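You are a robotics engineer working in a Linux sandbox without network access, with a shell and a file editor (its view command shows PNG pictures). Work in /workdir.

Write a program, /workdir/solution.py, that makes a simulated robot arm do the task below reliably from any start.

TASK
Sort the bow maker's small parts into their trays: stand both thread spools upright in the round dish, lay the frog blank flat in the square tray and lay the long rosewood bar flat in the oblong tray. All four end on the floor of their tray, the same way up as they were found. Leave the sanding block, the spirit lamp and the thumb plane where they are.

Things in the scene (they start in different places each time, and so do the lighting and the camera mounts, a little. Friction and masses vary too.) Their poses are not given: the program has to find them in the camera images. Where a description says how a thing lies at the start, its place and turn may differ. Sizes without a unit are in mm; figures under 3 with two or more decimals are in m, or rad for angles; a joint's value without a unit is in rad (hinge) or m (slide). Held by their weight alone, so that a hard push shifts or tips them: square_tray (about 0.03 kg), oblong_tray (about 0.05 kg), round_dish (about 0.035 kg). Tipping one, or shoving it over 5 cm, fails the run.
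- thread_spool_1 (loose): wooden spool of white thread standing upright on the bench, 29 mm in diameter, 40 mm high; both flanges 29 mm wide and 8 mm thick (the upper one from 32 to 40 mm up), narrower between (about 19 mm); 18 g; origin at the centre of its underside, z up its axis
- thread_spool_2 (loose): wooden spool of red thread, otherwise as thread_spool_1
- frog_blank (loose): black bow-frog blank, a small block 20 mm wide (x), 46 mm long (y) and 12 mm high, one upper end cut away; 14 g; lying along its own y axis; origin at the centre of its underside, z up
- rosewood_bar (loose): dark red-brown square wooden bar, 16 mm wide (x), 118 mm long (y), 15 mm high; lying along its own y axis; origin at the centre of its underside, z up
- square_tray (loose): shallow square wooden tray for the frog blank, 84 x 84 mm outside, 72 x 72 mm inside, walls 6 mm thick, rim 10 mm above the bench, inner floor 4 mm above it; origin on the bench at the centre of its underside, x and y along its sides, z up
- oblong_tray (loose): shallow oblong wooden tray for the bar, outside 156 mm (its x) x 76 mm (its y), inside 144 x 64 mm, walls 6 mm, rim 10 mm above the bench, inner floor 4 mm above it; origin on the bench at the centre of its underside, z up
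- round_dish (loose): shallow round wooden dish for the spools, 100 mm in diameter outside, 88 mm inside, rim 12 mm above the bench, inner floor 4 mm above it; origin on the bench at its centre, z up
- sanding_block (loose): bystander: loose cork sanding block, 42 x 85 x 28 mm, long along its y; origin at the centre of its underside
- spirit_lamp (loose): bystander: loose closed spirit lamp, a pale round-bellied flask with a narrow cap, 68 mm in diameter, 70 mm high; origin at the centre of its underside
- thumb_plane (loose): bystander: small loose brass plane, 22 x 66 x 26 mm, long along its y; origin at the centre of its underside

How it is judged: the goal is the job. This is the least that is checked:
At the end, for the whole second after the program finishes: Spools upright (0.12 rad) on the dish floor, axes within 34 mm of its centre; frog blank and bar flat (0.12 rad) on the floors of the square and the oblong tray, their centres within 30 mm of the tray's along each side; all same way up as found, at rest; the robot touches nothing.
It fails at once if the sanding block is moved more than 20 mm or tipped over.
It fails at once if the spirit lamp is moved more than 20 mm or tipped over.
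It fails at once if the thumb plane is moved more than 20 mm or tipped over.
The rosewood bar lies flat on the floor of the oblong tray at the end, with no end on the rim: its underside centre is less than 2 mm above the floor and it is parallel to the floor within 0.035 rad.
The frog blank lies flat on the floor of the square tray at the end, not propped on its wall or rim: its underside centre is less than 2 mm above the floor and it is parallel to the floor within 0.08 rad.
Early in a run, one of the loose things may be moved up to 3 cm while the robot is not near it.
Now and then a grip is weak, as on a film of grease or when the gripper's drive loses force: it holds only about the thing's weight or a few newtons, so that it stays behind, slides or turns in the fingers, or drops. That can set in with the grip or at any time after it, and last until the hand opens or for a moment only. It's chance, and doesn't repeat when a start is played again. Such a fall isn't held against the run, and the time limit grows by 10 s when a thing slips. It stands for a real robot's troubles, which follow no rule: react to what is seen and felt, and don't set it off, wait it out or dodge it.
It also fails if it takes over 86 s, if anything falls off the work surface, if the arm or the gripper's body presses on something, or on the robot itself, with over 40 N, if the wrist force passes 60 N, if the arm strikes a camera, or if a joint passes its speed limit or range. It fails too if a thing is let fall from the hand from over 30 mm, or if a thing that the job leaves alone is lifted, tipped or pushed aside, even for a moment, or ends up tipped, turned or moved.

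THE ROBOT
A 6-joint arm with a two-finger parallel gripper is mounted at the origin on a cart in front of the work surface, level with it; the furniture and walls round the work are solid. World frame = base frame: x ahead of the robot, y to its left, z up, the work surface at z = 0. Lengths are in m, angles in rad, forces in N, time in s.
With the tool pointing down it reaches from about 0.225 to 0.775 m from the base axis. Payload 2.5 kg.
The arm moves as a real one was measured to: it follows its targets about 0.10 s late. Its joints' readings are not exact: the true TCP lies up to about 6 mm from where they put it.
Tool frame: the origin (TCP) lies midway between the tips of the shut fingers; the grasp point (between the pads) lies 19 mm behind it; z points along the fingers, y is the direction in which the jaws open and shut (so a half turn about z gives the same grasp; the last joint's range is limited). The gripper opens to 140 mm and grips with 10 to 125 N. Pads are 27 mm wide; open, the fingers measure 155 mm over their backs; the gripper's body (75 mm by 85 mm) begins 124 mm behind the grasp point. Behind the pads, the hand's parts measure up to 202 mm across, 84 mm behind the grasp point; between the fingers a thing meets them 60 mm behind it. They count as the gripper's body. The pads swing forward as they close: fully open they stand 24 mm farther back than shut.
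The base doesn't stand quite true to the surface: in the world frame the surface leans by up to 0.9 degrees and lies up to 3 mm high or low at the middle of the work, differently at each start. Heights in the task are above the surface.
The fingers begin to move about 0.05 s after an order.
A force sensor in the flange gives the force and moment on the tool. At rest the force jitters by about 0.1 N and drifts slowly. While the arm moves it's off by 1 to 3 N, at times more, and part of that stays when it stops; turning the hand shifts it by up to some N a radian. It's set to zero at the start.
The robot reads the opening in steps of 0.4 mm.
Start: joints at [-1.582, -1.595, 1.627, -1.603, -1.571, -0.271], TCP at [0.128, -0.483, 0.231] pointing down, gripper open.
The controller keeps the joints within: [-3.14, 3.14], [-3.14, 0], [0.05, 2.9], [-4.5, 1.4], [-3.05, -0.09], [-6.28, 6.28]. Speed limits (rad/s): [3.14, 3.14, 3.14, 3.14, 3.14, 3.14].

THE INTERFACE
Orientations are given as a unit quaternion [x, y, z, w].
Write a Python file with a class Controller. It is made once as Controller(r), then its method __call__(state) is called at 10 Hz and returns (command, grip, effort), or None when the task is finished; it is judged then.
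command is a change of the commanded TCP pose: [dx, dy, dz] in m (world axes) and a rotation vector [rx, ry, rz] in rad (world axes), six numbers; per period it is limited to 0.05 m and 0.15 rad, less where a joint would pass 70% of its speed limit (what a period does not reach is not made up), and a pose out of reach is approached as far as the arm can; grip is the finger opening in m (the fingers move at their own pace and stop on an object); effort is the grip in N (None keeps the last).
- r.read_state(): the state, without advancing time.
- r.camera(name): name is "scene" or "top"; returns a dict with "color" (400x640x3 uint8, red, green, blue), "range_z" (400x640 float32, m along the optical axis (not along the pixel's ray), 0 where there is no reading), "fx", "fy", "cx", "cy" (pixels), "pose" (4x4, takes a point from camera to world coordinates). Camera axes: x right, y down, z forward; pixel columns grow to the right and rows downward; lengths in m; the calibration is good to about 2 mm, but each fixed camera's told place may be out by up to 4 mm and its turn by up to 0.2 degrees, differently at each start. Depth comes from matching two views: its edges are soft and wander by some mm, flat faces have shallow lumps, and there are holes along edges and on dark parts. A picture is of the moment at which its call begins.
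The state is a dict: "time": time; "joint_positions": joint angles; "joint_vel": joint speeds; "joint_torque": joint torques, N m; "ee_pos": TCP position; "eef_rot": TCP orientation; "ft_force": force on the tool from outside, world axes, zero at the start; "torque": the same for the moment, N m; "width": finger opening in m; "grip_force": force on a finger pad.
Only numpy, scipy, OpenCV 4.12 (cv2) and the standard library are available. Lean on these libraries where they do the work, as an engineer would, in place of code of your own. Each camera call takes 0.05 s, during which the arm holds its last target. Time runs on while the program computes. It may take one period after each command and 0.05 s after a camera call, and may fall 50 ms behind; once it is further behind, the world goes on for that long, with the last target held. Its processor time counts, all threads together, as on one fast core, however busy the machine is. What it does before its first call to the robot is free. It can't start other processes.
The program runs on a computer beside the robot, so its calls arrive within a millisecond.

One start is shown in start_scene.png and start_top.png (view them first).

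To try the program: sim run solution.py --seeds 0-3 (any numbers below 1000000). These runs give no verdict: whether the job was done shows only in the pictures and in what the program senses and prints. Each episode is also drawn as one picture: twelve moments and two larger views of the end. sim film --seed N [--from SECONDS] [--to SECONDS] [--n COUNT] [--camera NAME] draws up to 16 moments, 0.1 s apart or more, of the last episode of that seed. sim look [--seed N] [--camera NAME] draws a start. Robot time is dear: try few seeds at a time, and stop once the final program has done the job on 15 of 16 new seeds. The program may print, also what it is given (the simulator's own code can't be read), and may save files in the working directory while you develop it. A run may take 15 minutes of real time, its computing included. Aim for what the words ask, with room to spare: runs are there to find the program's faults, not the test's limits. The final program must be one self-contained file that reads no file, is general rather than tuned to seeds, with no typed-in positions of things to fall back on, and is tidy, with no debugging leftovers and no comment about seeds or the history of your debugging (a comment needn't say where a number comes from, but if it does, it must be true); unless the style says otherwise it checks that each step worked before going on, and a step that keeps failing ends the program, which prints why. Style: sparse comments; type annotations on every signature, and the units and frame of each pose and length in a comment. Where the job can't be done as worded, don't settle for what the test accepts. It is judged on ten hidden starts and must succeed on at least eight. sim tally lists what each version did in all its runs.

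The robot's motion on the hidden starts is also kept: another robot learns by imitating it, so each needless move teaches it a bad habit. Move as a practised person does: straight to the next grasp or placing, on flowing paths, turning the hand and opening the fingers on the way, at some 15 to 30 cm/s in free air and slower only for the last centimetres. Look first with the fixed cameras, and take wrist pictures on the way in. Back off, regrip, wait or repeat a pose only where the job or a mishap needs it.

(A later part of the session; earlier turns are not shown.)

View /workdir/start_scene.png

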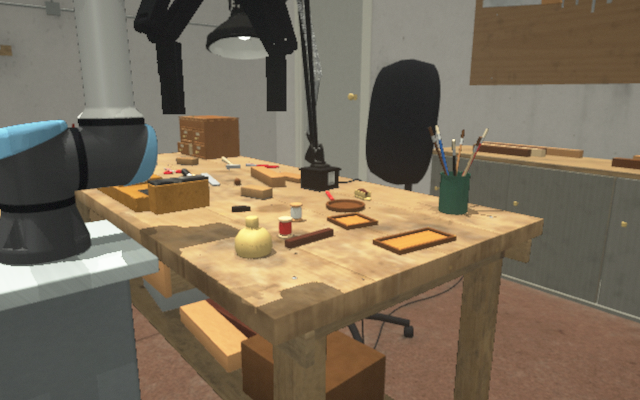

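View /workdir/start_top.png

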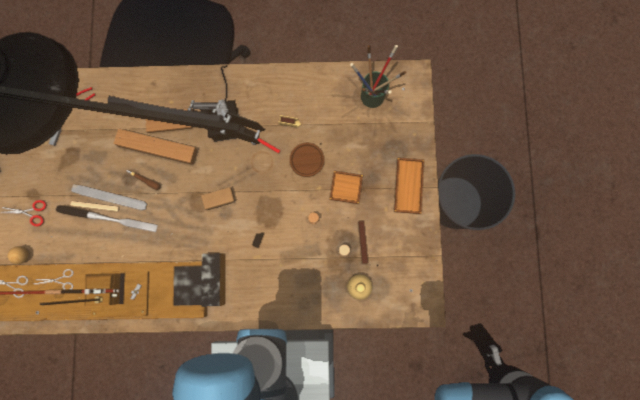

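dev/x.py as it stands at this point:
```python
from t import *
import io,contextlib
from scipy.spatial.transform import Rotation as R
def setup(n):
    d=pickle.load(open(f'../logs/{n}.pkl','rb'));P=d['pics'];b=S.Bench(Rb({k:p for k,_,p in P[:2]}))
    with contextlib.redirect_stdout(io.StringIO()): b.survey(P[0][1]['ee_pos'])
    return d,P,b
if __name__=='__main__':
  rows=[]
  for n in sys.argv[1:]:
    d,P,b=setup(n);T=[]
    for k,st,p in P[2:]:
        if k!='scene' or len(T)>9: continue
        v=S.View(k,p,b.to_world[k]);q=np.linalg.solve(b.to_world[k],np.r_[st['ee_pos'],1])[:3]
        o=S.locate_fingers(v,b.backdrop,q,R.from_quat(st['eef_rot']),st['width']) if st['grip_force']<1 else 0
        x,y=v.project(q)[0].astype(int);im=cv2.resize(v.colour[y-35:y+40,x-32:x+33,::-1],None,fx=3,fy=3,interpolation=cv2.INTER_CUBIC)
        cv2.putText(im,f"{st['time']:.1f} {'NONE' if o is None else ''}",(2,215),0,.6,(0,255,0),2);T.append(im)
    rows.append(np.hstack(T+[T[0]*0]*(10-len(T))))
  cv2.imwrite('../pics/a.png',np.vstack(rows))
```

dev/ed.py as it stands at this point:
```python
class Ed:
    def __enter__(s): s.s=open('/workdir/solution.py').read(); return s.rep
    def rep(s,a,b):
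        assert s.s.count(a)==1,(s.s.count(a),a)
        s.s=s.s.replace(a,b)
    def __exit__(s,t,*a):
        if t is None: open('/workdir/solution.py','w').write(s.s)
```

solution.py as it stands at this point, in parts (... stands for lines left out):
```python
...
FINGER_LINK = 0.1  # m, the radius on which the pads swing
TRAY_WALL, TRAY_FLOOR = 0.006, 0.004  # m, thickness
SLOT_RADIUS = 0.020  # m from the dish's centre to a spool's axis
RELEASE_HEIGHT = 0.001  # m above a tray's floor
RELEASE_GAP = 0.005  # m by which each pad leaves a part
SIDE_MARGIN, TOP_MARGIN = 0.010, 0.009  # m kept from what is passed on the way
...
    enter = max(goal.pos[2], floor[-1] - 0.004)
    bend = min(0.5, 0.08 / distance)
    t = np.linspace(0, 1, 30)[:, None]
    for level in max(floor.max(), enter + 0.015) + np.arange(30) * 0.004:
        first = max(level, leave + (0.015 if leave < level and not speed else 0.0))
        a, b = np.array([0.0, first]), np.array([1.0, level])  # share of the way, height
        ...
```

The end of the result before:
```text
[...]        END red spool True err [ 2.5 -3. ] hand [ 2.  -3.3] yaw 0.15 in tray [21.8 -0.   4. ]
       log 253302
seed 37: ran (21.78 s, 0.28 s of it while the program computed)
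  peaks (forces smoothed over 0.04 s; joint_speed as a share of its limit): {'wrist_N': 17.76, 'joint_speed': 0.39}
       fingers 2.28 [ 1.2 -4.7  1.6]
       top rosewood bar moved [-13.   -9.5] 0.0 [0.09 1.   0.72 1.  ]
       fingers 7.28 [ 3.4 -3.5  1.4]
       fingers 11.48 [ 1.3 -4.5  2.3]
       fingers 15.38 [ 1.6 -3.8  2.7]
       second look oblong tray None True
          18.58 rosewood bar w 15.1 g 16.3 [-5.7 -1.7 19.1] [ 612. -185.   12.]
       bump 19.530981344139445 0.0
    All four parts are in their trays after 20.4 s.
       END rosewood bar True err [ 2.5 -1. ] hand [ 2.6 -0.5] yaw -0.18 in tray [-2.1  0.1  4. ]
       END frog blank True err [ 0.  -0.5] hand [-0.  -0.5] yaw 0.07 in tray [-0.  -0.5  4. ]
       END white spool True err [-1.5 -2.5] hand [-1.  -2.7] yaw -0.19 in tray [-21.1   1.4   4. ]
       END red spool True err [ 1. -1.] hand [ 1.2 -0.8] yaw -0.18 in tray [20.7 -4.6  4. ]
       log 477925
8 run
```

```bash
cd /workdir/dev; python3 - <<'E'
from x import *
d,P,b=setup('253302');L=d['log']
t=np.array([l[0]['time'] for l in L]);p=np.array([l[0]['ee_pos'] for l in L]);w=np.array([l[0]['width'] for l in L])
v=np.r_[0,np.linalg.norm(np.diff(p,axis=0),axis=1)/np.diff(t)]
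yaw=np.array([S.heading(R.from_quat(l[0]['eef_rot']).apply((1,0,0))) for l in L])
im=np.full((600,1800,3),255,'u1')
for y,c in((v*1500,(0,0,255)),(p[:,2]*2000,(255,0,0)),(w*2000,(0,150,0)),(yaw*80+500,(0,0,0))):
    cv2.polylines(im,[np.c_[t*90,590-y].astype('i4')],False,c,2)
for k in(.1,.2,.3):cv2.line(im,(0,int(590-k*1500)),(1800,int(590-k*1500)),(200,200,200))
T=[]
for k,st,q in P:
    if k=='scene' and 5<st['time']<10:
        vv=S.View(k,q,b.to_world[k]);x,y=vv.project(np.linalg.solve(b.to_world[k],np.r_[st['ee_pos'],1])[:3])[0].astype(int)
        T.append(cv2.resize(vv.colour[y-25:y+45,x-50:x+50,::-1],None,fx=6,fy=6,interpolation=cv2.INTER_CUBIC))
cv2.imwrite('../pics/a.png',np.vstack([im,np.hstack(T[:3])]))
for l in L:
    if 6.6<l[0]['time']<9.1: print(round(l[0]['time'],2),round(l[0]['width']*1e3,1),round(l[0]['grip_force'],1),l[0]['ft_force'],l[0]['ee_pos']*1e3)
E
```

View /workdir/pics/a.png

```text
6.62 54.8 0.0 [1.7 2.5 0. ] [ 394.9 -185.3   26.1]
6.72 54.8 0.0 [1.5 2.7 0.8] [ 394.9 -185.3   20.5]
6.82 54.8 0.0 [ 1.4  3.1 -0.1] [ 394.9 -185.3   16.9]
6.92 45.0 0.0 [1.8 2.6 0.1] [ 394.9 -185.3   15.2]
7.07 26.8 11.6 [1.6 3.  2. ] [ 395.  -185.4   15.1]
7.17 26.8 11.7 [ 1.8  3.  -0.4] [ 394.9 -185.3   15.8]
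7.27 26.8 11.7 [ 1.2  2.7 -1. ] [ 394.8 -185.2   20.2]
7.37 26.8 11.7 [ 1.6  3.  -0.1] [ 395.8 -185.6   28.6]
7.47 26.8 11.7 [ 1.2  3.1 -0.5] [ 401.  -187.9   36.5]
7.57 26.8 11.7 [ 0.2  2.5 -0.9] [ 413.4 -193.1   42. ]
7.67 26.8 11.7 [ 1.7  2.6 -0.5] [ 430.  -200.1   45. ]
7.77 26.8 11.7 [ 1.3  2.1 -0.3] [ 447.6 -207.4   46.2]
7.87 26.8 11.7 [ 1.1  3.4 -0.4] [ 465.4 -214.9   46.5]
8.02 26.8 11.7 [-0.3  3.  -1.3] [ 484.9 -222.9   46. ]
8.12 26.8 11.7 [2.6 2.9 0. ] [ 501.2 -229.8   45.3]
8.22 26.8 11.7 [ 1.8  2.5 -0.5] [ 518.  -236.8   43.1]
8.32 26.8 11.7 [ 2.4  2.2 -0.4] [ 532.  -242.7   39.5]
8.42 26.8 11.7 [ 2.7  1.4 -0.2] [ 541.7 -246.6   34.9]
8.52 26.8 11.7 [ 1.9  2.6 -0. ] [ 547.3 -249.    29.6]
8.62 26.8 11.7 [2.  2.7 0.2] [ 549.5 -249.9   24.5]
8.72 25.7 13.9 [-0.3  3.4 21.2] [ 550.7 -250.6   21.7]
8.82 35.5 0.0 [1.4 2.7 0.1] [ 550.5 -250.5   19.8]
8.97 38.9 0.0 [1.6 2.  0.3] [ 550.1 -250.1   18.6]
9.07 38.9 0.0 [ 2.1  2.4 -0.5] [ 550.  -250.1   19.4]
```

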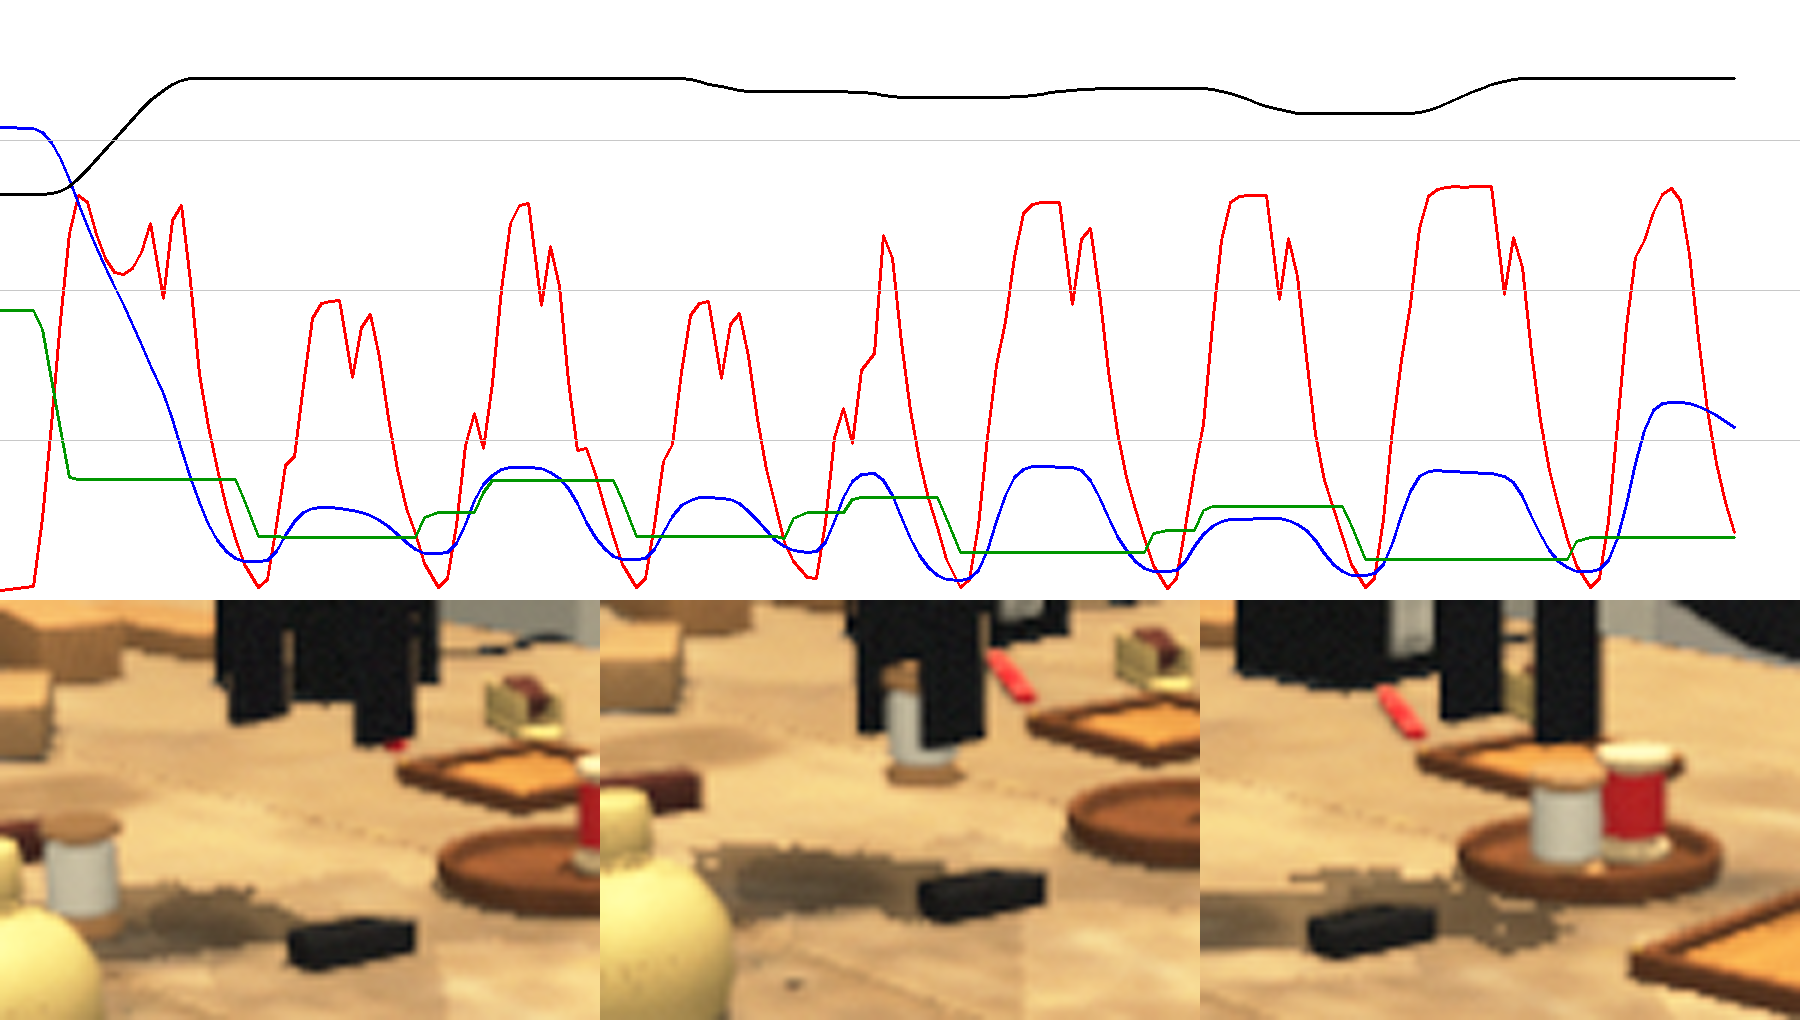

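```bash
cd /workdir/dev; python3 - <<'E'
from ed import Ed
with Ed() as rep:
    rep("RELEASE_HEIGHT = 0.001 ","RELEASE_HEIGHT = 0.0015 ")
    rep("max(floor.max(), enter + 0.015) +","max(floor.max(), enter + (0.015 if enter < ASIDE_HEIGHT else 0.0)) +")
E
cp ../solution.py v2_debug.py; sed -i '/# DEBUG/d' ../solution.py; cat ../solution.py | sed -n '1,420p'
```

```bash
cd /workdir; sed -n '421,$p' solution.py; awk 'length>120{print FILENAME": "FNR}' solution.py
```

```text
"""Sort the bow maker's spools, frog blank and bar into their trays.

Lengths are in m, angles in rad, forces in N, times in s. Frames:
  world  the robot's base frame, as its joint readings or a camera's told pose give it;
  bench  x, y as the top camera sees them, z the height above the bench;
  own    a thing's frame: origin under its centre, x along its length, z up;
  hand   origin between the finger tips, y across the jaws, z up when the hand points down.
"""
from __future__ import annotations

import itertools
from collections import deque
from dataclasses import dataclass, field
from typing import Any, Callable, Generator, Iterable

import cv2
import numpy as np
from scipy.spatial.transform import Rotation

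cv2.setNumThreads(1)

Array = np.ndarray
Command = tuple[Array, float, float]
Steps = Generator[Command, None, Any]

PERIOD = 0.1
REACH = (0.225, 0.775)  # m from the base axis
PAD_WIDTH, PAD_THICKNESS, PAD_LENGTH = 0.027, 0.0075, 0.06  # m along hand x, y, z
FINGER_LINK = 0.1  # m, the radius on which the pads swing
TRAY_WALL, TRAY_FLOOR = 0.006, 0.004  # m, thickness
SLOT_RADIUS = 0.020  # m from the dish's centre to a spool's axis
RELEASE_HEIGHT = 0.0015  # m above a tray's floor
RELEASE_GAP = 0.005  # m by which each pad leaves a part
SIDE_MARGIN, TOP_MARGIN = 0.010, 0.009  # m kept from what is passed on the way
LOOK_DISTANCES = (0.09, 0.03, 0.003)  # m short of a goal: the picture on the way in, and its repeats if needed
SPEED, ACCELERATION, TURN_RATE = 0.27, 0.7, 1.25  # m/s, m/s^2, rad/s
SPOOL_SPEED = 0.2  # m/s, with a spool in the hand
GRIP_FORCE = 12.0  # light, so that a part pressed on its tray gives way in the fingers
BUMP_FORCE = 7.0
MAX_TRIES = 4
STAND_UP_TILT = 1.22  # rad; from there a fallen spool settles upright by itself
ASIDE_HEIGHT = 0.08  # m above the bench, for the finger tips while the top camera looks
WRIST_HEIGHT = 0.38  # m from the finger tips up to the top of the wrist
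WORK_RADIUS = 0.5  # m round the trays, where their parts are sought
FROG_CORNERS = ((-0.023, -0.01), (0.023, -0.01), (0.023, -0.005), (0.011, 0.01), (-0.023, 0.01))  # m, own xy

# Weights on log red, log green, log blue and height (1/m) that set a thing off from its ground.
TRAY_CUE = (3.5, -3.8, 0.0, 0.0)
BAR_CUE = (1.4, -2.1, 0.0, 0.0)
FROG_CUE = (-1.7, 0.8, 0.0, 0.0)
FLANGE_CUE = (2.0, 0.0, 0.0, 45.0)
RED_CUE = (1.2, -1.2, 0.0, 0.0)
WHITE_CUE = (-2.0, 0.0, 2.0, 0.0)
MIN_MATCH, MIN_FLANGE_MATCH = 0.35, 0.7
SCENE_SINK = 0.0014  # m by which outlines in the scene picture lie lower than its depths would have them


class Failure(Exception):
    """The job can't be carried on."""


class Mishap(Exception):
    """A step went wrong and can be tried again."""


def turn(points: Array, yaw: float) -> Array:
    """Rotate points (..., 2 or 3) about z."""
    c, s = np.cos(yaw), np.sin(yaw)
    out = np.array(points, float)
    out[..., :2] = out[..., :2] @ np.array([[c, s], [-s, c]])
    return out


def nearest_yaw(yaw: float, to: float, symmetry: float = np.pi) -> float:
    return to + (yaw - to + symmetry / 2) % symmetry - symmetry / 2


def heading(vector: Array) -> float:
    return float(np.arctan2(vector[1], vector[0]))


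def pad_setback(width: float) -> float:
    """How far (m) the finger tips stand behind the TCP at an opening of width (m)."""
    return FINGER_LINK * (0.9988 - np.sqrt(1 - (width / 2 / FINGER_LINK - 0.049) ** 2))


def grid(*axes: Iterable[float]) -> Array:
    return np.stack(np.meshgrid(*axes, indexing="ij"), -1).reshape(-1, len(axes))


def box_distance(points: Array, half: Iterable[float]) -> Array:
    """Signed distance (m) in plan from a centred rectangle with the given half sides."""
    over = np.abs(points[..., :2]) - half
    return np.linalg.norm(np.maximum(over, 0), axis=-1) + np.minimum(over.max(-1), 0)


@dataclass(eq=False)
class Thing:
    name: str
    size: tuple[float, float, float]  # m along own x, y, z
    cue: tuple[float, ...]
    round: bool = False
    tray: Thing | None = None  # where a part belongs; None for a tray
    hold_height: float = 0.0  # m, own z of the finger tips when it is held
    hold_places: tuple[float, ...] = (0.0,)  # m, own x at which it may be held
    corners: tuple[tuple[float, float], ...] = ()  # m, own xy, if it isn't a rectangle or a circle
    pos: Array = field(default_factory=lambda: np.zeros(3))  # m, bench
    yaw: float = 0.0  # rad, bench
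    scene_bias: Array = field(default_factory=lambda: np.zeros(2))  # m, bench: scene view minus top view
    placed: bool = False
    checked: bool = False
    lost_at: Array | None = None  # m, bench: where a part was before a mishap
    tries: int = 0

    @property
    def is_spool(self) -> bool:
        return self.round and self.tray is not None

    def distance(self, points: Array) -> Array:
        """Signed distance (m) in plan of bench points from the footprint."""
        local = turn(points[..., :2] - self.pos[:2], -self.yaw)
        if self.round:
            return np.linalg.norm(local, axis=-1) - self.size[0] / 2
        return box_distance(local, np.array(self.size[:2]) / 2)

    def top(self, points: Array) -> Array:
        """Bench height (m) of the upper side over bench points, 0 beside the thing."""
        depth = -self.distance(points)
        height = np.where((depth > TRAY_WALL + 1e-4) & (self.tray is None), TRAY_FLOOR, self.size[2])
        return np.where(depth > -1e-4, self.pos[2] + height, 0.0)

    def surface(self) -> Array:
        """Bench points (m) spread over the upper side."""
        plan = grid(*(np.linspace(-s / 2, s / 2, round(s / 0.003) + 1) for s in self.size[:2]))
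        plan = turn(plan, self.yaw) + self.pos[:2]
        points = np.c_[plan, self.top(plan)]
        return points[points[:, 2] > 0]

    def solid(self, camera: str) -> Array:
        """Corners (m, own frame) of the convex body whose outline the camera is matched against."""
        x, y, z = self.size
        if self.corners:
            return np.array([(*corner, level) for corner in self.corners for level in (0, z)])
        if not self.round:
            return grid((-x / 2, x / 2), (-y / 2, y / 2), (0, z))
        radius, levels = x / 2, (0, z)
        if self.is_spool:  # the upper flange's face, or the thread
            radius, levels = (radius, (z,)) if camera == "top" else (0.0125, (0.009, 0.031))
        angle, level = grid(np.arange(20) * np.pi / 10, levels).T
        return np.c_[radius * np.cos(angle), radius * np.sin(angle), level]


@dataclass
class Match:
    xy: Array  # m, bench
    yaw: float  # rad, bench
    score: float
    seen: float  # share of the outline in view


def sample(image: Array, pixels: Array) -> Array:
    """Interpolate an image at pixels (n, m, 2)."""
    return cv2.remap(image, pixels.astype(np.float32), None, cv2.INTER_LINEAR, borderMode=cv2.BORDER_REPLICATE)


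def outline(pixels: Array) -> tuple[Array, Array, Array]:
    """Points on the convex hull of pixels, their outward normals, and weights that favour short sides."""
    hull = cv2.convexHull(pixels.astype(np.float32))[:, 0].astype(float)
    sides = np.roll(hull, -1, 0) - hull
    lengths = np.linalg.norm(sides, axis=1) + 1e-9
    counts = np.clip(np.round(lengths / 2), 1, 10).astype(int)
    side = np.repeat(np.arange(len(hull)), counts)
    along = np.concatenate([(np.arange(n) + 0.5) / n for n in counts])
    weights = (np.minimum(lengths, np.sqrt(6 * lengths)) / counts)[side]
    normals = (sides[:, ::-1] * (1, -1) / lengths[:, None])[side]
    return hull[side] + along[:, None] * sides[side], normals, weights / weights.sum()


class View:
    """One picture, tied to the bench frame."""

    def __init__(self, name: str, picture: dict[str, Any], bench_to_world: Array) -> None:
        self.name = name
        self.colour = picture["color"]
        self.depth = picture["range_z"]  # m along the optical axis
        self.focal = np.array([picture["fx"], picture["fy"]])
        self.centre = np.array([picture["cx"], picture["cy"]])
        self.to_bench = np.linalg.inv(bench_to_world) @ picture["pose"]  # 4x4, m, camera to bench
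        self.to_camera = np.linalg.inv(self.to_bench)
        rows, columns = self.depth.shape
        x = ((np.arange(columns) - self.centre[0]) / self.focal[0]).astype(np.float32)
        y = ((np.arange(rows) - self.centre[1]) / self.focal[1]).astype(np.float32)
        rays = cv2.merge([self.depth * x, self.depth * y[:, None], self.depth])
        self.points = cv2.transform(rays, self.to_bench[:3])  # m, bench
        valid = self.depth > 0
        self.height = cv2.medianBlur(np.where(valid, self.points[..., 2], np.float32(0)), 3)
        self.nearest = cv2.erode(np.where(valid, self.depth, np.float32(9)), np.ones((5, 5), np.uint8))
        middle = self.colour[rows // 4:-rows // 4:2, columns // 4:-columns // 4:2]
        haze = np.percentile(middle.reshape(-1, 3), 0.5, axis=0)
        levels = np.log(np.maximum(np.arange(256)[:, None] - 0.85 * haze, 0) + 18).astype(np.float32)
        logs = cv2.LUT(self.colour, levels[:, None])
        self.channels = cv2.merge([*cv2.split(logs), self.height])

    def project(self, points: Array) -> tuple[Array, Array]:
        """Pixels and depths (m) of bench points."""
        p = points @ self.to_camera[:3, :3].T + self.to_camera[:3, 3]
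        return p[..., :2] / p[..., 2:] * self.focal + self.centre, p[..., 2]

    def cue(self, thing: Thing) -> Array:
        return self.weigh(FLANGE_CUE if thing.is_spool and self.name == "top" else thing.cue)

    def weigh(self, weights: tuple[float, ...]) -> Array:
        return cv2.transform(self.channels, np.array([weights], np.float32))

    def heights(self, points: Array) -> Array:
        """Bench height (m) of what is seen in line with bench points (n, m, 3)."""
        return sample(self.height, self.project(points)[0])

    def confirms(self, thing: Thing, match: Match) -> bool:
        """Whether a match is clear, in view, and at the height or depth that the thing would have."""
        middle = np.r_[match.xy, thing.pos[2] + thing.solid(self.name)[:, 2].mean()][None, None]
        if self.name == "scene":
            pixel, depth = self.project(middle)
            solid = abs(sample(self.nearest, pixel) - depth).item() < 0.03 + thing.size[0] / 2
            return solid and match.seen > 0.6 and match.score > MIN_MATCH
        if thing.is_spool:
            patch = middle + grid((-0.004, 0, 0.004), (-0.004, 0, 0.004), (0,))
            upright = -0.006 < np.median(self.heights(patch)) - middle[0, 0, 2] < 0.012
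            return upright and match.seen > 0.9 and match.score > MIN_FLANGE_MATCH
        return match.seen > (0.9 if thing.tray else 0.6) and match.score > MIN_MATCH

    def best(self, thing: Thing, cue: Array, places: Array, yaws: Iterable[float]) -> Match:
        """The place (m, bench xy) and yaw at which the thing's outline has the most contrast."""
        solid = thing.solid(self.name)
        lift = np.array([0, 0, solid[:, 2].mean()])
        base = thing.pos[2] - (SCENE_SINK if self.name == "scene" else 0.0)
        middles = np.c_[places, np.full(len(places), base)] + lift
        centres, depths = self.project(middles)
        anchor = middles.mean(0)
        anchor_pixel, anchor_depth = self.project(anchor)
        matches = []
        for yaw in yaws:
            corners, corner_depths = self.project(anchor + turn(solid - lift, yaw))
            edge, normals, weights = outline(corners - anchor_pixel)
            edge = centres[:, None].astype(np.float32) + edge.astype(np.float32)
            step = (1.2 * normals).astype(np.float32)
            contrast = np.tanh(sample(cue, edge - step) - sample(cue, edge + step))
            front = depths + corner_depths.min() - anchor_depth - (0.06 if self.name == "top" else 0.02)
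            visible = sample(self.nearest, edge) > front[:, None]
            seen = visible @ weights
            scores = (contrast * visible) @ weights / np.maximum(seen, 0.7)
            i = scores.argmax()
            matches.append(Match(places[i], yaw, scores[i], seen[i]))
        return max(matches, key=lambda match: match.score)

    def search(self, thing: Thing, places: Array, yaws: Iterable[float]) -> Match:
        """Like best, then refined."""
        cue = self.cue(thing)
        match = self.best(thing, cue, places, (0.0,) if thing.round else yaws)
        for step in (0.0015, 0.0005):  # m
            steps = np.arange(-3, 4) * step
            turns = (0.0,) if thing.round or self.name != "top" else np.arange(-2, 3) * step * 30
            match = self.best(thing, cue, match.xy + grid(steps, steps), match.yaw + np.array(turns))
        return match

    def search_near(self, thing: Thing, xy: Array, radius: float, twin: Thing | None = None) -> Match:
        """Search within radius (m) of xy (m, bench); only the top camera is trusted to tell a turn."""
        turns = (-0.3, -0.15, 0.0, 0.15, 0.3) if self.name == "top" else (0.0,)
        steps = np.arange(-radius, radius + 1e-6, 0.004)
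        offsets = grid(steps, steps)
        places = xy + offsets[np.hypot(*offsets.T) < radius + 0.002]
        if twin:
            places = places[twin.distance(places) > 0.008]
        return self.search(thing, places, thing.yaw + np.array(turns))


def within_reach(points: Array) -> Array:
    radius = np.hypot(points[..., 0], points[..., 1])
    return (radius > REACH[0]) & (radius < REACH[1]) & (points[..., 0] > 0.15)


def fit_bench(points: Array) -> Array:
    """The 4x4 map (m) from bench to world, from world points that lie mostly on the bench."""
    points = points[np.abs(points[:, 2]) < 0.025].astype(float)
    if len(points) < 500:
        raise Failure("a camera doesn't see the bench")
    design = np.c_[points[:, :2], np.ones(len(points))]
    keep = np.ones(len(points), bool)
    for tolerance in (0.008, 0.005, 0.004, 0.003, 0.003, 0.003, 0.003):  # m
        plane = np.linalg.solve(design[keep].T @ design[keep], design[keep].T @ points[keep, 2])
        keep = np.abs(design @ plane - points[:, 2]) < tolerance
    bench_to_world = np.eye(4)
    bench_to_world[2, [0, 1, 3]] = plane
    return bench_to_world


class Bench:
    """What the cameras have shown of the things on the bench."""

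    def __init__(self, robot: Any) -> None:
        self.robot = robot
        self.dish = Thing("round dish", (0.100, 0.100, 0.012), TRAY_CUE, round=True)
        self.oblong = Thing("oblong tray", (0.156, 0.076, 0.010), TRAY_CUE)
        square = Thing("square tray", (0.084, 0.084, 0.010), TRAY_CUE)
        self.trays = [self.oblong, self.dish, square]
        self.spools = [Thing(name, (0.029, 0.029, 0.040), cue, round=True, tray=self.dish, hold_height=0.015)
                       for name, cue in (("white spool", WHITE_CUE), ("red spool", RED_CUE))]
        bar = Thing("rosewood bar", (0.118, 0.016, 0.015), BAR_CUE, tray=self.oblong, hold_height=0.0065,
                    hold_places=(-0.03, -0.015, 0.0, 0.015, 0.03))
        frog = Thing("frog blank", (0.046, 0.020, 0.012), FROG_CUE, tray=square, hold_height=0.0055,
                     hold_places=(-0.012, -0.006, 0.0, 0.006), corners=FROG_CORNERS)
        self.parts = [bar, frog, *self.spools]
        self.things = self.trays + self.parts
        self.to_world = {"top": np.eye(4), "scene": np.eye(4)}  # 4x4, m, bench to each camera's world
        self.starts = np.zeros((0, 2))  # m, bench: where the parts were found
        self.top_camera = np.zeros(3)  # m, bench
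        self.backdrop = np.zeros((0, 0), np.float32)  # red channel of the first scene picture
        self.clutter = np.zeros((0, 3))  # m, bench: points on everything else

    def view(self, camera: str) -> View:
        return View(camera, self.robot.camera(camera), self.to_world[camera])

    def survey(self, hand: Array) -> None:
        """Find everything and tie the two cameras together; hand is the TCP (m, bench)."""
        pictures = {name: self.robot.camera(name) for name in self.to_world}
        clouds = {name: View(name, picture, np.eye(4)).points[picture["range_z"] > 0]
                  for name, picture in pictures.items()}
        self.to_world["top"] = fit_bench(clouds["top"][within_reach(clouds["top"])][::4])
        top = View("top", pictures["top"], self.to_world["top"])
        self.top_camera = top.to_bench[:3, 3]
        for i, thing in enumerate(self.things):
            if not self.find(top, thing, self.things[:i]):
                raise Failure(f"can't find the {thing.name}")
        flanges = np.array([[spool.pos + (0, 0, spool.size[2]) for spool in self.spools]])
        red, _, blue, _ = sample(top.channels, top.project(flanges)[0])[0].T
        if np.diff(red - blue)[0] > 0:  # the white thread is wound on the more orange wood
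            self.spools[0].pos, self.spools[1].pos = self.spools[1].pos, self.spools[0].pos
        self.starts = np.array([part.pos[:2] for part in self.parts])
        self.map_clutter(top, hand)

        places = np.array([thing.pos[:2] for thing in self.things])
        plan = clouds["scene"][:, :2]
        around = ((plan > places.min(0) - 0.1) & (plan < places.max(0) + 0.1)).all(1)
        self.to_world["scene"] = fit_bench(clouds["scene"][around])
        scene = View("scene", pictures["scene"], self.to_world["scene"])
        self.backdrop = scene.colour[..., 0].astype(np.float32)
        matches = {thing: scene.search_near(thing, thing.pos[:2], 0.024) for thing in self.things}
        shifts = {thing: match.xy - thing.pos[:2] for thing, match in matches.items()
                  if scene.confirms(thing, match) and match.seen > 0.7}
        if len(shifts) < 2:
            raise Failure("the two cameras don't agree")
        shift = np.median(list(shifts.values()), axis=0)
        self.to_world["scene"][:, 3] += self.to_world["scene"][:, :2] @ shift
        for thing, own in shifts.items():
            thing.scene_bias = np.clip(own - shift, -0.005, 0.005)

    def find(self, top: View, thing: Thing, others: list[Thing]) -> bool:
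        """Look for a thing anywhere in reach, apart from the others."""
        pixels = np.s_[:, :] if thing.tray and not thing.round else np.s_[::2, ::2]
        cue = top.cue(thing)[pixels]
        points, height = top.points[pixels], top.height[pixels]
        area = within_reach(points) & (height > -0.008) & (top.depth[pixels] > 0)
        ground = np.median(cue[area])
        lowest = thing.size[2] - 0.008 if thing.tray else -0.008
        fits = (height > lowest) & (height < thing.size[2] + (0.014 if thing.tray else 0.003))
        stands_out = cue > ground + 0.3
        if thing.tray is None:
            stands_out = cv2.erode(stands_out.astype(np.uint8), np.ones((7, 7), np.uint8)) > 0
        places = points[area & fits & stands_out][:, :2].astype(float)
        if thing.tray:
            middle = np.mean([tray.pos[:2] for tray in self.trays], axis=0)
            places = places[np.linalg.norm(places - middle, axis=1) < WORK_RADIUS]
        for other in others:
            if (other.tray is None) == (thing.tray is None):
                places = places[other.distance(places) > 0.004]
        if thing.is_spool:
            ring = np.array([turn(np.array([0.027, 0, 0]), angle) for angle in np.arange(8) * np.pi / 4])
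            flanges = np.c_[places, np.full(len(places), thing.size[2])]
            places = places[(top.heights(flanges[:, None] + ring) < 0.02).sum(1) >= 6] if len(places) else places
        if not len(places):
            return False
        thing.pos[2] = 0.0
        match = top.search(thing, places, np.arange(30) * np.pi / (15 if thing.corners else 30))
        self.put(thing, match.xy, match.yaw)
        return top.confirms(thing, match)

    def find_fallen(self, top: View, spool: Thing, origin: Array) -> Thing | None:
        """A spool that toppled near origin (m, bench). Its ends look alike: own x, its top, is taken to point away."""
        near = (np.linalg.norm(top.points[..., :2] - origin[:2], axis=-1) < 0.25) & within_reach(top.points)
        near &= (top.depth > 0) & (cv2.dilate(top.height, np.ones((11, 11), np.uint8)) < 0.055)
        points, height, cue = top.points[near].astype(float), top.height[near], top.weigh(spool.cue)[near]
        candidates = (height > 0.014) & (self.twin(spool).distance(points) > 0.004)
        thread = points[candidates & (cue > np.median(cue) + 0.7), :2]
        neighbours = np.linalg.norm(thread - thread[:, None], axis=-1) < 0.02
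        if neighbours.sum(1).max(initial=0) < 30:
            return None
        xy = thread[neighbours[neighbours.sum(1).argmax()]].mean(0)
        close = candidates & (np.linalg.norm(points[:, :2] - xy, axis=1) < 0.03)
        body = points[close & (height > np.percentile(height[close], 90) - 0.01), :2]
        axis = np.linalg.eigh(np.cov(body.T))[1][:, -1]
        fallen = Thing(spool.name, (0.040, 0.029, 0.027), spool.cue, tray=self.dish, hold_height=0.007,
                       hold_places=(0.012,))
        self.put(fallen, xy, nearest_yaw(heading(axis), heading(xy - origin[:2])))
        spool.pos = fallen.pos
        return fallen

    def room_to_stand_up(self, spool: Thing) -> Array:
        """A place (m, bench xy) near where a part began, with room on its right for the hand to lean over."""
        obstacles = self.obstacles(without=spool)
        steps = np.arange(-2, 3) * 0.02
        places = (self.starts[:, None] + grid(steps, steps)).reshape(-1, 2)
        for place in sorted(places, key=lambda place: np.linalg.norm(place - spool.pos[:2])):
            along, across, height = turn(obstacles - np.r_[place, 0], np.pi / 2 - heading(place)).T
            under_hand = (along > -0.05) & (np.abs(across) < np.clip(along + 0.03, 0.05, 0.1))
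            if not (under_hand & (height > 0.22 * along)).any():
                return place
        raise Failure(f"no room to stand the {spool.name} up")

    def put(self, thing: Thing, xy: Array, yaw: float) -> None:
        """Note a thing at xy (m, bench), resting on whatever lies under it."""
```

```text
        thing.pos, thing.yaw = np.r_[xy, 0.0], yaw
        if thing.tray:
            axis = xy + turn(grid(np.linspace(-0.5, 0.5, 25) * (thing.size[0] - 0.004), (0,)), yaw)
            under = np.max([tray.top(axis) for tray in self.trays], axis=0)
            thing.pos[2] = (under[:13].max() + under[12:].max()) / 2

    def track(self, view: View, thing: Thing) -> bool | None:
        """Follow a thing that may have been shifted a little. True: found, False: gone, None: hidden."""
        bias = thing.scene_bias if view.name == "scene" else np.zeros(2)
        here = view.best(thing, view.cue(thing), (thing.pos[:2] + bias)[None], (thing.yaw,))
        match = view.search_near(thing, here.xy, 0.036, self.twin(thing))
        if not view.confirms(thing, match):
            return False if here.seen > 0.95 else None
        shift = match.xy - here.xy
        far = np.linalg.norm(shift) > 0.008
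        moved = far and match.score > max(here.score + 0.15, 0.4)
        if moved or (view.name == "top" and not far and match.seen > 0.9):
            self.put(thing, match.xy - bias, match.yaw)
        if moved:
            for part in self.parts:
                part.checked &= part.tray is not thing
        return True

    def twin(self, thing: Thing) -> Thing | None:
        return self.spools[1 - self.spools.index(thing)] if thing.is_spool else None

    def map_clutter(self, top: View, hand: Array) -> None:
        """Renew the clutter wherever the arm, its TCP at hand (m, bench), leaves the view free."""
        free = cv2.dilate((top.height > 0.15).astype(np.uint8), np.ones((11, 11), np.uint8)) == 0
        new = top.points[free & (top.height > 0.018) & (top.depth > 0)].astype(float)
        new = new[within_reach(new) & (np.linalg.norm(new[:, :2] - hand[:2], axis=1) > 0.11)]
        for thing in self.parts:
            new = new[thing.distance(new) > 0.012]
        old = self.clutter
        if len(old):
            hidden = sample(free.astype(np.float32), top.project(old[None])[0])[0] < 1
            old = old[hidden | (np.linalg.norm(old[:, :2] - hand[:2], axis=1) <= 0.11)]
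        self.clutter = np.r_[old, new]

    def obstacles(self, without: Thing | None = None) -> Array:
        """Bench points (m) on top of everything."""
        clutter = self.clutter[without.distance(self.clutter) > 0.012] if without else self.clutter
        return np.concatenate([clutter] + [thing.surface() for thing in self.things if thing is not without])

    def is_home(self, part: Thing) -> bool:
        """Whether the part lies within the walls of its tray, and a spool leaves room for the other."""
        if part.is_spool:
            radius = np.linalg.norm(part.pos[:2] - self.dish.pos[:2])
            return bool(radius < 0.032 and (radius > 0.010 or self.twin(part).placed))
        return bool(part.tray.distance(part.surface()).max() < -TRAY_WALL - 0.0005)


def locate_fingers(scene: View, backdrop: Array, tcp: Array, rotation: Rotation, width: float) -> Array | None:
    """Where the TCP is seen minus where it is said to be (tcp), in m in the bench frame; None if unclear."""
    axes = rotation.as_matrix()
    tip = -pad_setback(width)
    spans = [(side * width / 2, side * (width / 2 + PAD_THICKNESS)) for side in (-1, 1)]
    pads = [grid((-PAD_WIDTH / 2, PAD_WIDTH / 2), span, (tip, tip - 0.04)) @ axes.T + tcp for span in spans]
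    corners = [scene.project(pad)[0].astype(np.float32) for pad in pads]
    edge, normals, _ = (np.concatenate(column) for column in zip(*map(outline, corners)))
    hulls = [cv2.convexHull(pixels) for pixels in corners]
    exposed = [all(cv2.pointPolygonTest(hull, tuple(pixel), False) < 0 for hull in hulls) for pixel in edge + normals]
    keep = (normals[:, 1] > -0.5) & exposed
    edge, normals = edge[keep], normals[keep]
    at_tip = normals[:, 1] > 0.5
    depth = scene.project(tcp)[1]
    brightness = scene.colour[..., 0].astype(np.float32)
    shift = np.zeros(2)  # pixels
    for step, count in ((1.0, 7), (0.15, 6)):
        steps = np.arange(-count, count + 1) * step
        shifts = shift + grid(steps, steps)
        pixels = shifts[:, None] + edge
        inner = sample(brightness, pixels - 0.8 * normals)
        contrast = np.minimum(sample(brightness, pixels + 0.8 * normals), sample(backdrop, pixels - 0.8 * normals)) - inner
        contrast *= sample(scene.nearest, pixels) > depth - 0.07
        i = contrast.sum(1).argmax()
        shift = shifts[i]
    clear = (contrast[i] > 30) & (inner[i] < 110)
    if clear[at_tip].sum() < 5 or clear[~at_tip].sum() < 6 or np.abs(shift).max() > 7:
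        return None
    offset = scene.to_bench[:3, :2] @ (shift / scene.focal * depth)

    ray = tcp - scene.to_bench[:3, 3]
    facing = axes[:, 1] @ ray / np.linalg.norm(ray)
    if abs(facing) > 0.35:  # the pads' broad faces give a range
        levels = [min(span) if facing > 0 else max(span) for span in spans]
        faces = grid((-0.004, 0, 0.004), levels, tip - np.linspace(0.01, 0.045, 12)) @ axes.T + tcp + offset
        pixels, depths = scene.project(faces)
        columns, rows = np.round(pixels).astype(int).T
        errors = scene.depth[rows.clip(0, len(scene.depth) - 1), columns.clip(0, scene.depth.shape[1] - 1)] - depths
        errors = errors[np.abs(errors) < 0.015]
        if len(errors) > 15:
            offset += ray / depth * np.median(errors)
    return offset


@dataclass
class Pose:
    pos: Array  # m, bench: midway between the finger tips
    yaw: float  # rad, bench: the hand's x axis
    tilt: float = 0.0  # rad by which that axis is raised

    def rotation(self) -> Rotation:
        """Of the tool, in the world."""
        return Rotation.from_euler("xyz", [np.pi, -self.tilt, self.yaw])


@dataclass
class Grasp:
    pose: Pose
    opening: float  # m


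def plan_grasp(part: Thing, obstacles: Array, yaw: float) -> Grasp | None:
    """The roomiest grasp on a part, near the given yaw (rad, bench); None if the fingers fit nowhere."""
    near = obstacles[np.linalg.norm(obstacles[:, :2] - part.pos[:2], axis=1) < 0.11]
    yaws = yaw + np.arange(-6, 6) * np.pi / 12 if part.round else [nearest_yaw(part.yaw, yaw)]
    low = part.pos[2] + part.hold_height
    heights = np.unique(np.clip((0.0, 0.013, 0.015), low, part.pos[2] + part.size[2] - 0.003))  # m: low, or over a rim
    best, best_merit = None, -np.inf
    for angle, slide, height in itertools.product(yaws, part.hold_places, heights):
        pos = np.r_[part.pos[:2] + turn(np.array([slide, 0.0]), part.yaw), height]
        local = turn(near - pos, -angle)
        local = local[local[:, 2] > -0.0025]
        for gap in (0.013, 0.009, 0.006, 0.004):  # m between each pad and the part
            back = part.size[1] / 2 + gap + PAD_THICKNESS
            room = min(gap, box_distance(local, (PAD_WIDTH / 2, back)).min(initial=1),
                       box_distance(local[local[:, 2] > PAD_LENGTH], (0.02, back + 0.025)).min(initial=1))
            merit = room - 0.002 * abs(angle - yaw) - 0.1 * abs(slide) - 0.5 * (height - low)
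            if room > 0.002 and merit > best_merit:
                best, best_merit = Grasp(Pose(pos, angle), part.size[1] + 2 * gap), merit
    return best


def plan_path(start: Pose, goal: Pose, obstacles: Array, boxes: list[tuple[float, float, float]],
              speed: float, top_speed: float, lift: float) -> list[Pose]:
    """An arch from start to goal, one pose per period, entered at speed (m/s), rising at first by lift (m).

    Each of the boxes (m, hand frame: half x, half y, z of the underside) is kept clear of the obstacles.
    """
    run = goal.pos[:2] - start.pos[:2]
    distance = max(np.linalg.norm(run), 1e-6)

    def yaw_at(share: Array) -> Array:
        return start.yaw + (goal.yaw - start.yaw) * share ** 2 * (3 - 2 * share)

    stations = np.linspace(0, 1, int(distance / 0.01) + 2)
    middle = start.pos[:2] + run / 2
    near = obstacles[box_distance(turn(obstacles[:, :2] - middle, -heading(run)), (distance / 2, 0)) < 0.1]
    floor = np.zeros(len(stations))  # m, the least height of the finger tips
    for i, share in enumerate(stations):
        local = np.abs(turn(near[:, :2] - start.pos[:2] - share * run, -yaw_at(share)))
        margin = min(SIDE_MARGIN, 0.003 + 0.3 * distance * min(share, 1 - share))
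        for x, y, z in boxes:
            under = (local[:, 0] < x + margin) & (local[:, 1] < y + margin)
            floor[i] = max(floor[i], near[under, 2].max(initial=0) + TOP_MARGIN - z)

    leave = max(start.pos[2] + lift, floor[0] - 0.004)
    enter = max(goal.pos[2], floor[-1] - 0.004)
    bend = min(0.5, 0.08 / distance)
    t = np.linspace(0, 1, 30)[:, None]
    for level in max(floor.max(), enter + (0.015 if enter < ASIDE_HEIGHT else 0.0)) + np.arange(30) * 0.004:
        first = max(level, leave + (0.015 if leave < level and not speed else 0.0))
        a, b = np.array([0.0, first]), np.array([1.0, level])  # share of the way, height
        curve = np.r_[[(0, start.pos[2])],
                      (1 - t) ** 2 * (0, leave) + 2 * t * (1 - t) * a + t ** 2 * (a + bend * (b - a)),
                      (1 - t) ** 2 * (b - bend * (b - a)) + 2 * t * (1 - t) * b + t ** 2 * (1, enter),
                      [(1, goal.pos[2])]]
        if (np.interp(stations, *curve.T) >= floor)[1:-1].all():
            break

    arc = np.r_[0, np.cumsum(np.hypot(*(np.diff(curve, axis=0) * (distance, 1)).T))]
    s = np.linspace(0, arc[-1] + 1e-6, 150)
    ds = s[1]
    share, height = (np.interp(s, arc, column) for column in curve.T)
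    slope = np.arctan2(np.gradient(height), np.gradient(share) * distance)
    limit = np.minimum.reduce([np.full(len(s), top_speed), 0.03 + 3.5 * (s[-1] - s),
                               np.sqrt(1.5 * ACCELERATION * ds / (np.abs(np.gradient(slope)) + 1e-9)),
                               TURN_RATE * ds / (np.abs(np.gradient(yaw_at(share))) + 1e-9)])
    limit[0], limit[-1] = speed, 0.0
    v = np.sqrt((limit ** 2 + 2 * ACCELERATION * np.abs(s - s[:, None])).min(1))
    times = np.r_[0, np.cumsum(2 * ds / (v[1:] + v[:-1]))]
    ticks = np.linspace(0, times[-1], int(np.ceil(times[-1] / PERIOD)) + 1)[1:]
    return [Pose(np.r_[start.pos[:2] + u * run, z], yaw_at(u))
            for u, z in zip(np.interp(ticks, times, share), np.interp(ticks, times, height))]


class Controller:
    def __init__(self, r: Any) -> None:
        self.robot = r
        self.bench = Bench(r)
        self.steps = self.run()
        self.state: dict[str, Any] = {}
        self.tcp, self.rotation = np.zeros(3), Rotation.identity()  # m, world: as commanded
        self.pose = Pose(np.zeros(3), 0.0)  # the same in the bench frame
        self.speed = 0.0  # m/s
        self.trail: deque[Array] = deque(maxlen=5)  # m, bench: the latest positions
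        self.opening = 0.0  # m, as commanded
        self.sightings: list[Array] = []  # m, bench: results of locate_fingers
        self.offset = np.zeros(3)  # m, bench: the correction in use
        self.held: Thing | None = None

    def __call__(self, state: dict[str, Any]) -> Command | None:
        self.state = state
        try:
            return next(self.steps, None)
        except Failure as failure:
            print(f"Stopped at {state['time']:.1f} s: {failure}")
            return None

    def run(self) -> Steps:
        self.tcp, self.rotation = np.array(self.state["ee_pos"]), Rotation.from_quat(self.state["eef_rot"])
        self.opening = self.state["width"]
        self.bench.survey(self.tcp)
        self.pose = Pose(self.to_bench(self.tcp), heading(self.rotation.apply((1, 0, 0))))
        parts = self.bench.parts
        while not all(part.checked for part in parts):
            part = self.next_part()
            try:
                if part.lost_at is not None:
                    yield from self.recover(part)
                elif part.placed:
                    yield from self.inspect(part)
                else:
                    yield from self.pick(part)
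                    yield from self.place(part)
            except Mishap as mishap:
                self.note(part, str(mishap))
                if part.lost_at is None:
                    part.lost_at = part.pos.copy()
                yield from self.release()
        print(f"All four parts are in their trays after {self.state['time']:.1f} s.")

    def note(self, part: Thing, trouble: str) -> None:
        print(f"{self.state['time']:.1f} s, {part.name}: {trouble}")
        part.placed = part.checked = False
        part.tries += 1
        if part.tries >= MAX_TRIES:
            raise Failure(f"the {part.name} went wrong {part.tries} times")

    def distance_to(self, thing: Thing) -> float:
        """In plan (m) from the hand."""
        return float(np.linalg.norm(thing.pos[:2] - self.pose.pos[:2]))

    def next_part(self) -> Thing:
        """Spools first, since they stand in the way and need the least exact height; else the nearest."""
        parts = sorted((part for part in self.bench.parts if not part.checked),
                       key=lambda part: (part.lost_at is None, part.placed, not part.is_spool, self.distance_to(part)))
        for part in parts:
            if part.lost_at is not None or part.placed or self.grasp_for(part):
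                return part
        raise Failure(f"no room for the fingers at the {parts[0].name}")

    def grasp_for(self, part: Thing) -> Grasp | None:
        """A spool is taken as it will be set down: along the row of two, which lies like the oblong tray."""
        yaw = self.pose.yaw
        if part.is_spool:
            twin = self.bench.twin(part)
            yaw = heading(twin.pos - part.tray.pos) if twin.placed else self.bench.oblong.yaw
        return plan_grasp(part, self.bench.obstacles(without=part), nearest_yaw(yaw, self.pose.yaw))

    def slot(self, spool: Thing, yaw: float) -> Array:
        """From the dish's centre to the place (m, bench xy) of a spool held at yaw; the far side comes first."""
        twin = self.bench.twin(spool)
        away = self.bench.dish.pos[:2] - twin.pos[:2]
        if not twin.placed:
            return turn(np.array([SLOT_RADIUS, 0.0]), nearest_yaw(yaw, heading(away)))
        return turn(np.array([np.clip(0.038 - np.linalg.norm(away), SLOT_RADIUS, 0.026), 0.0]), heading(away))

    def pick(self, part: Thing) -> Steps:
        def goal() -> Grasp:
            grasp = self.grasp_for(part)
            if grasp is None:
                raise Mishap("no room for the fingers")
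            return grasp

        yield from self.travel(goal, part)
        yield from self.grip(part)

    def grip(self, part: Thing) -> Steps:
        for _ in range(2):
            self.opening = 0.0
            yield from self.hold(1)
            self.look_round(part)
            for _ in range(3):
                yield from self.hold(1)
                if self.state["grip_force"] > GRIP_FORCE / 2:
                    break
            if not -0.005 < self.state["width"] - part.size[1] < 0.003:
                raise Mishap(f"the fingers closed to {1000 * self.state['width']:.0f} mm")
            if self.state["grip_force"] > GRIP_FORCE / 2:
                self.held = part
                return
            print(f"{self.state['time']:.1f} s, {part.name}: weak grip")
            yield from self.release()
            yield from self.hold(1)
        raise Mishap("the grip stays weak")

    def place(self, part: Thing) -> Steps:
        tray = part.tray
        slide, _, height = turn(self.pose.pos - part.pos, -self.pose.yaw)  # m, hand frame: from part to tips
        twist = part.yaw - self.pose.yaw

        def goal() -> Grasp:
            if part.is_spool:
                slot = self.slot(part, self.pose.yaw)
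                xy, yaw = tray.pos[:2] + slot, nearest_yaw(heading(slot), self.pose.yaw)
            else:
                yaw = nearest_yaw(tray.yaw, self.pose.yaw, np.pi / 2 if tray.size[0] == tray.size[1] else np.pi)
                xy = tray.pos[:2] + turn(np.array([slide, 0.0]), yaw)
            return Grasp(Pose(np.r_[xy, TRAY_FLOOR + RELEASE_HEIGHT + height], yaw), 0.0)

        load = (part.size[0] / 2 + abs(slide), part.size[1] / 2, -height)
        yield from self.travel(goal, tray, load)
        yield from self.release()
        self.bench.put(part, self.pose.pos[:2] - turn(np.array([slide, 0.0]), self.pose.yaw), self.pose.yaw + twist)
        part.placed = True
        self.look_round(part)
        yield from self.hold(1)
        if self.state["width"] < part.size[1] + RELEASE_GAP:
            yield from self.hold(2)
            if self.state["width"] < part.size[1] + RELEASE_GAP:
                raise Failure("the fingers don't open")

    def release(self) -> Steps:
        self.opening = max(self.state["width"], self.held.size[1] if self.held else 0.0) + 2 * RELEASE_GAP
        self.held = None
        yield from self.hold(1)

    def recover(self, part: Thing) -> Steps:
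        """Find out where a lost part is now."""
        yield from self.stand_aside(part.lost_at)
        for _ in range(3):
            top = self.bench.view("top")
            for thing in self.bench.things:
                if thing is not part:
                    self.bench.track(top, thing)
            if self.bench.find(top, part, [other for other in self.bench.parts if other is not part]):
                part.placed = part.checked = self.bench.is_home(part)
                part.lost_at = None
                self.bench.map_clutter(top, self.pose.pos)
                return
            fallen = self.bench.find_fallen(top, part, part.lost_at) if part.is_spool else None
            if fallen:
                self.note(part, "fell over; standing it up, with a guess at which end was its top")
                self.bench.map_clutter(top, self.pose.pos)
                yield from self.stand_up(part, fallen)
                return
            yield from self.hold(3)
        raise Failure(f"can't find the {part.name} again")

    def stand_up(self, spool: Thing, fallen: Thing) -> Steps:
        """Take a fallen spool by its top flange, and lean the hand over until it can stand."""
        grasp = plan_grasp(fallen, self.bench.obstacles(without=spool), self.pose.yaw)
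        if grasp is None:
            raise Failure(f"no room for the fingers at the fallen {spool.name}")
        xy = self.bench.room_to_stand_up(spool)
        yield from self.travel(lambda: grasp)
        yield from self.grip(spool)
        yaw = nearest_yaw(heading(xy) + np.pi / 2 + grasp.pose.yaw - fallen.yaw, 0.0, 2 * np.pi)
        tilt = STAND_UP_TILT * np.cos(grasp.pose.yaw - fallen.yaw)
        foot = fallen.hold_places[0] + fallen.size[0] / 2  # m from the finger tips to the spool's lower end
        hold = grasp.pose.pos[2] - fallen.pos[2]
        height = foot * np.sin(STAND_UP_TILT) + hold * np.cos(STAND_UP_TILT) + 0.002
        above = Pose(np.r_[xy, ASIDE_HEIGHT], yaw)
        yield from self.travel(lambda: Grasp(above, 0.0), load=(foot, fallen.size[1] / 2, -hold))
        yield from self.glide(Pose(np.r_[xy, height + 0.012], yaw, tilt), 22)
        yield from self.glide(Pose(np.r_[xy, height], yaw, tilt), 5)
        self.opening, self.held = 0.06, None
        spool.pos, spool.lost_at = np.r_[xy, 0.0], np.r_[xy, 0.0]
        yield from self.hold(4)
        yield from self.glide(Pose(above.pos, yaw, tilt), 6)
        yield from self.glide(above, 20)

    def inspect(self, part: Thing) -> Steps:
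        yield from self.stand_aside(part.pos)
        self.look_round(None)
        if part.placed and not part.checked:
            raise Mishap("not seen in its tray")

    def stand_aside(self, spot: Array) -> Steps:
        """Draw the hand back until the top camera sees the spot (m, bench)."""
        eye = self.bench.top_camera
        wrist = spot[:2] + turn(np.array([-0.11, -0.13]), heading(spot))  # m, bench: where it shall appear
        xy = eye[:2] + (wrist - eye[:2]) * (1 - (ASIDE_HEIGHT + WRIST_HEIGHT) / eye[2])
        xy *= max(1.0, (REACH[0] + 0.05) / np.linalg.norm(xy))
        goal = Grasp(Pose(np.r_[xy, ASIDE_HEIGHT], self.pose.yaw), self.opening)
        if np.linalg.norm(goal.pose.pos - self.pose.pos) > 0.02:
            yield from self.travel(lambda: goal)

    def look_round(self, at_hand: Thing | None) -> None:
        """Bring up to date what the top camera sees, and check the parts already placed."""
        top = self.bench.view("top")
        for thing in self.bench.things:
            if thing is at_hand or (at_hand and thing is at_hand.tray and at_hand.placed):
                continue
            found = self.bench.track(top, thing)
            if thing.placed and found:
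                thing.checked = self.bench.is_home(thing)
                if not thing.checked:
                    self.note(thing, "not well in its tray")
            elif thing.placed and found is False:
                thing.checked = False
        self.bench.map_clutter(top, self.pose.pos)

    def look_ahead(self, target: Thing) -> bool:
        """See the target and its neighbours, and the fingers if they are empty; True if a thing has moved."""
        state = self.robot.read_state()
        scene = self.bench.view("scene")
        if self.held is None:
            offset = locate_fingers(scene, self.bench.backdrop, self.to_bench(state["ee_pos"]),
                                    Rotation.from_quat(state["eef_rot"]), state["width"])
            if offset is not None:
                self.sightings.append(offset)
        near = {thing: thing.pos for thing in self.bench.things if thing is not self.held
                and (thing.is_spool or not thing.placed) and thing.distance(target.pos) < 0.08}
        found = {thing: self.bench.track(scene, thing) for thing in near}
        moved = any(thing.pos is not pos for thing, pos in near.items())
        if moved or not found[target]:
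            top = self.bench.view("top")
            again = {thing: self.bench.track(top, thing) for thing in near}
            if not self.held and not (found[target] or again[target]) and False in (found[target], again[target]):
                raise Mishap("not where it was")
        return moved or any(np.linalg.norm(thing.pos - pos) > 0.003 for thing, pos in near.items())

    def travel(self, goal: Callable[[], Grasp], target: Thing | None = None,
               load: tuple[float, float, float] | None = None) -> Steps:
        """Go to a goal that depends on the target; load is the held part as a box (see plan_path)."""
        def plan() -> tuple[Grasp, list[Pose]]:
            grasp = goal()
            back = max(grasp.opening, min(self.state["width"], 0.06)) / 2 + PAD_THICKNESS
            boxes = [(PAD_WIDTH / 2, back, 0.0), (0.02, back + 0.025, PAD_LENGTH)] + ([load] if load else [])
            lift = 0.015 if load and self.pose.pos is start else 0.0
            top_speed = SPOOL_SPEED if self.held and self.held.is_spool else SPEED
            obstacles = self.bench.obstacles(without=self.held)
            return grasp, plan_path(self.pose, grasp.pose, obstacles, boxes, self.speed, top_speed, lift)

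        start = self.pose.pos
        grasp, path = plan()
        looks = list(LOOK_DISTANCES) if target else []
        force = self.state["ft_force"][2]
        while path:
            left = np.linalg.norm(grasp.pose.pos[:2] - self.pose.pos[:2])
            under_way = np.linalg.norm(self.pose.pos[:2] - start[:2]) > 0.003 or left < 0.003
            if under_way:
                self.opening = grasp.opening
            if under_way and looks and left < looks[0]:
                if self.look_ahead(target):
                    grasp, path = plan()
                looks = [] if self.sightings else [distance for distance in looks if distance < left]
                if not (looks or self.sightings or target.round):
                    raise Mishap("the fingers weren't seen, so their height is unknown")
            yield self.step(path.pop(0))
            if self.held and self.state["width"] < self.held.size[1] - 0.006:
                self.held.pos = np.r_[self.trail[0][:2], 0.0]
                yield from self.flinch()
                raise Mishap("slipped from the fingers")
            if left > 0.003:
                force = self.state["ft_force"][2]
            elif self.state["ft_force"][2] - force > BUMP_FORCE:
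                if self.held:
                    return
                yield from self.flinch()
                raise Mishap("the fingers met something")

    def flinch(self) -> Steps:
        """Break off a descent before the fingers press on anything."""
        if self.held:
            self.opening, self.held = self.held.size[1] + 2 * RELEASE_GAP, None
        yield self.step(Pose(self.pose.pos + (0, 0, 0.015), self.pose.yaw))

    def glide(self, goal: Pose, periods: int) -> Steps:
        """Ease along a straight line to a pose of the same yaw."""
        start = self.pose
        for share in (1 - np.cos(np.linspace(0, np.pi, periods + 1)[1:])) / 2:
            yield self.step(Pose(start.pos + share * (goal.pos - start.pos), goal.yaw,
                                 start.tilt + share * (goal.tilt - start.tilt)))

    def hold(self, periods: int) -> Steps:
        for _ in range(periods):
            yield self.step(self.pose)

    def to_bench(self, point: Array) -> Array:
        """A world point (m) in the bench frame, without the correction for the joint readings."""
        return np.linalg.solve(self.bench.to_world["scene"], np.r_[point, 1])[:3]

    def step(self, pose: Pose) -> Command:
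        """The command that takes the hand to a pose, easing in the latest correction."""
        if self.sightings:
            self.offset += np.clip(np.median(self.sightings[-3:], axis=0) - self.offset, -0.002, 0.002)
        tcp = (self.bench.to_world["scene"] @ np.r_[pose.pos - self.offset, 1])[:3]
        rotation = pose.rotation()
        command = np.r_[tcp - self.tcp, (rotation * self.rotation.inv()).as_rotvec()]
        self.speed = np.linalg.norm(pose.pos - self.pose.pos) / PERIOD
        self.trail.append(pose.pos)
        self.tcp, self.rotation, self.pose = tcp, rotation, pose
        return command, self.opening, GRIP_FORCE
solution.py: 494
```

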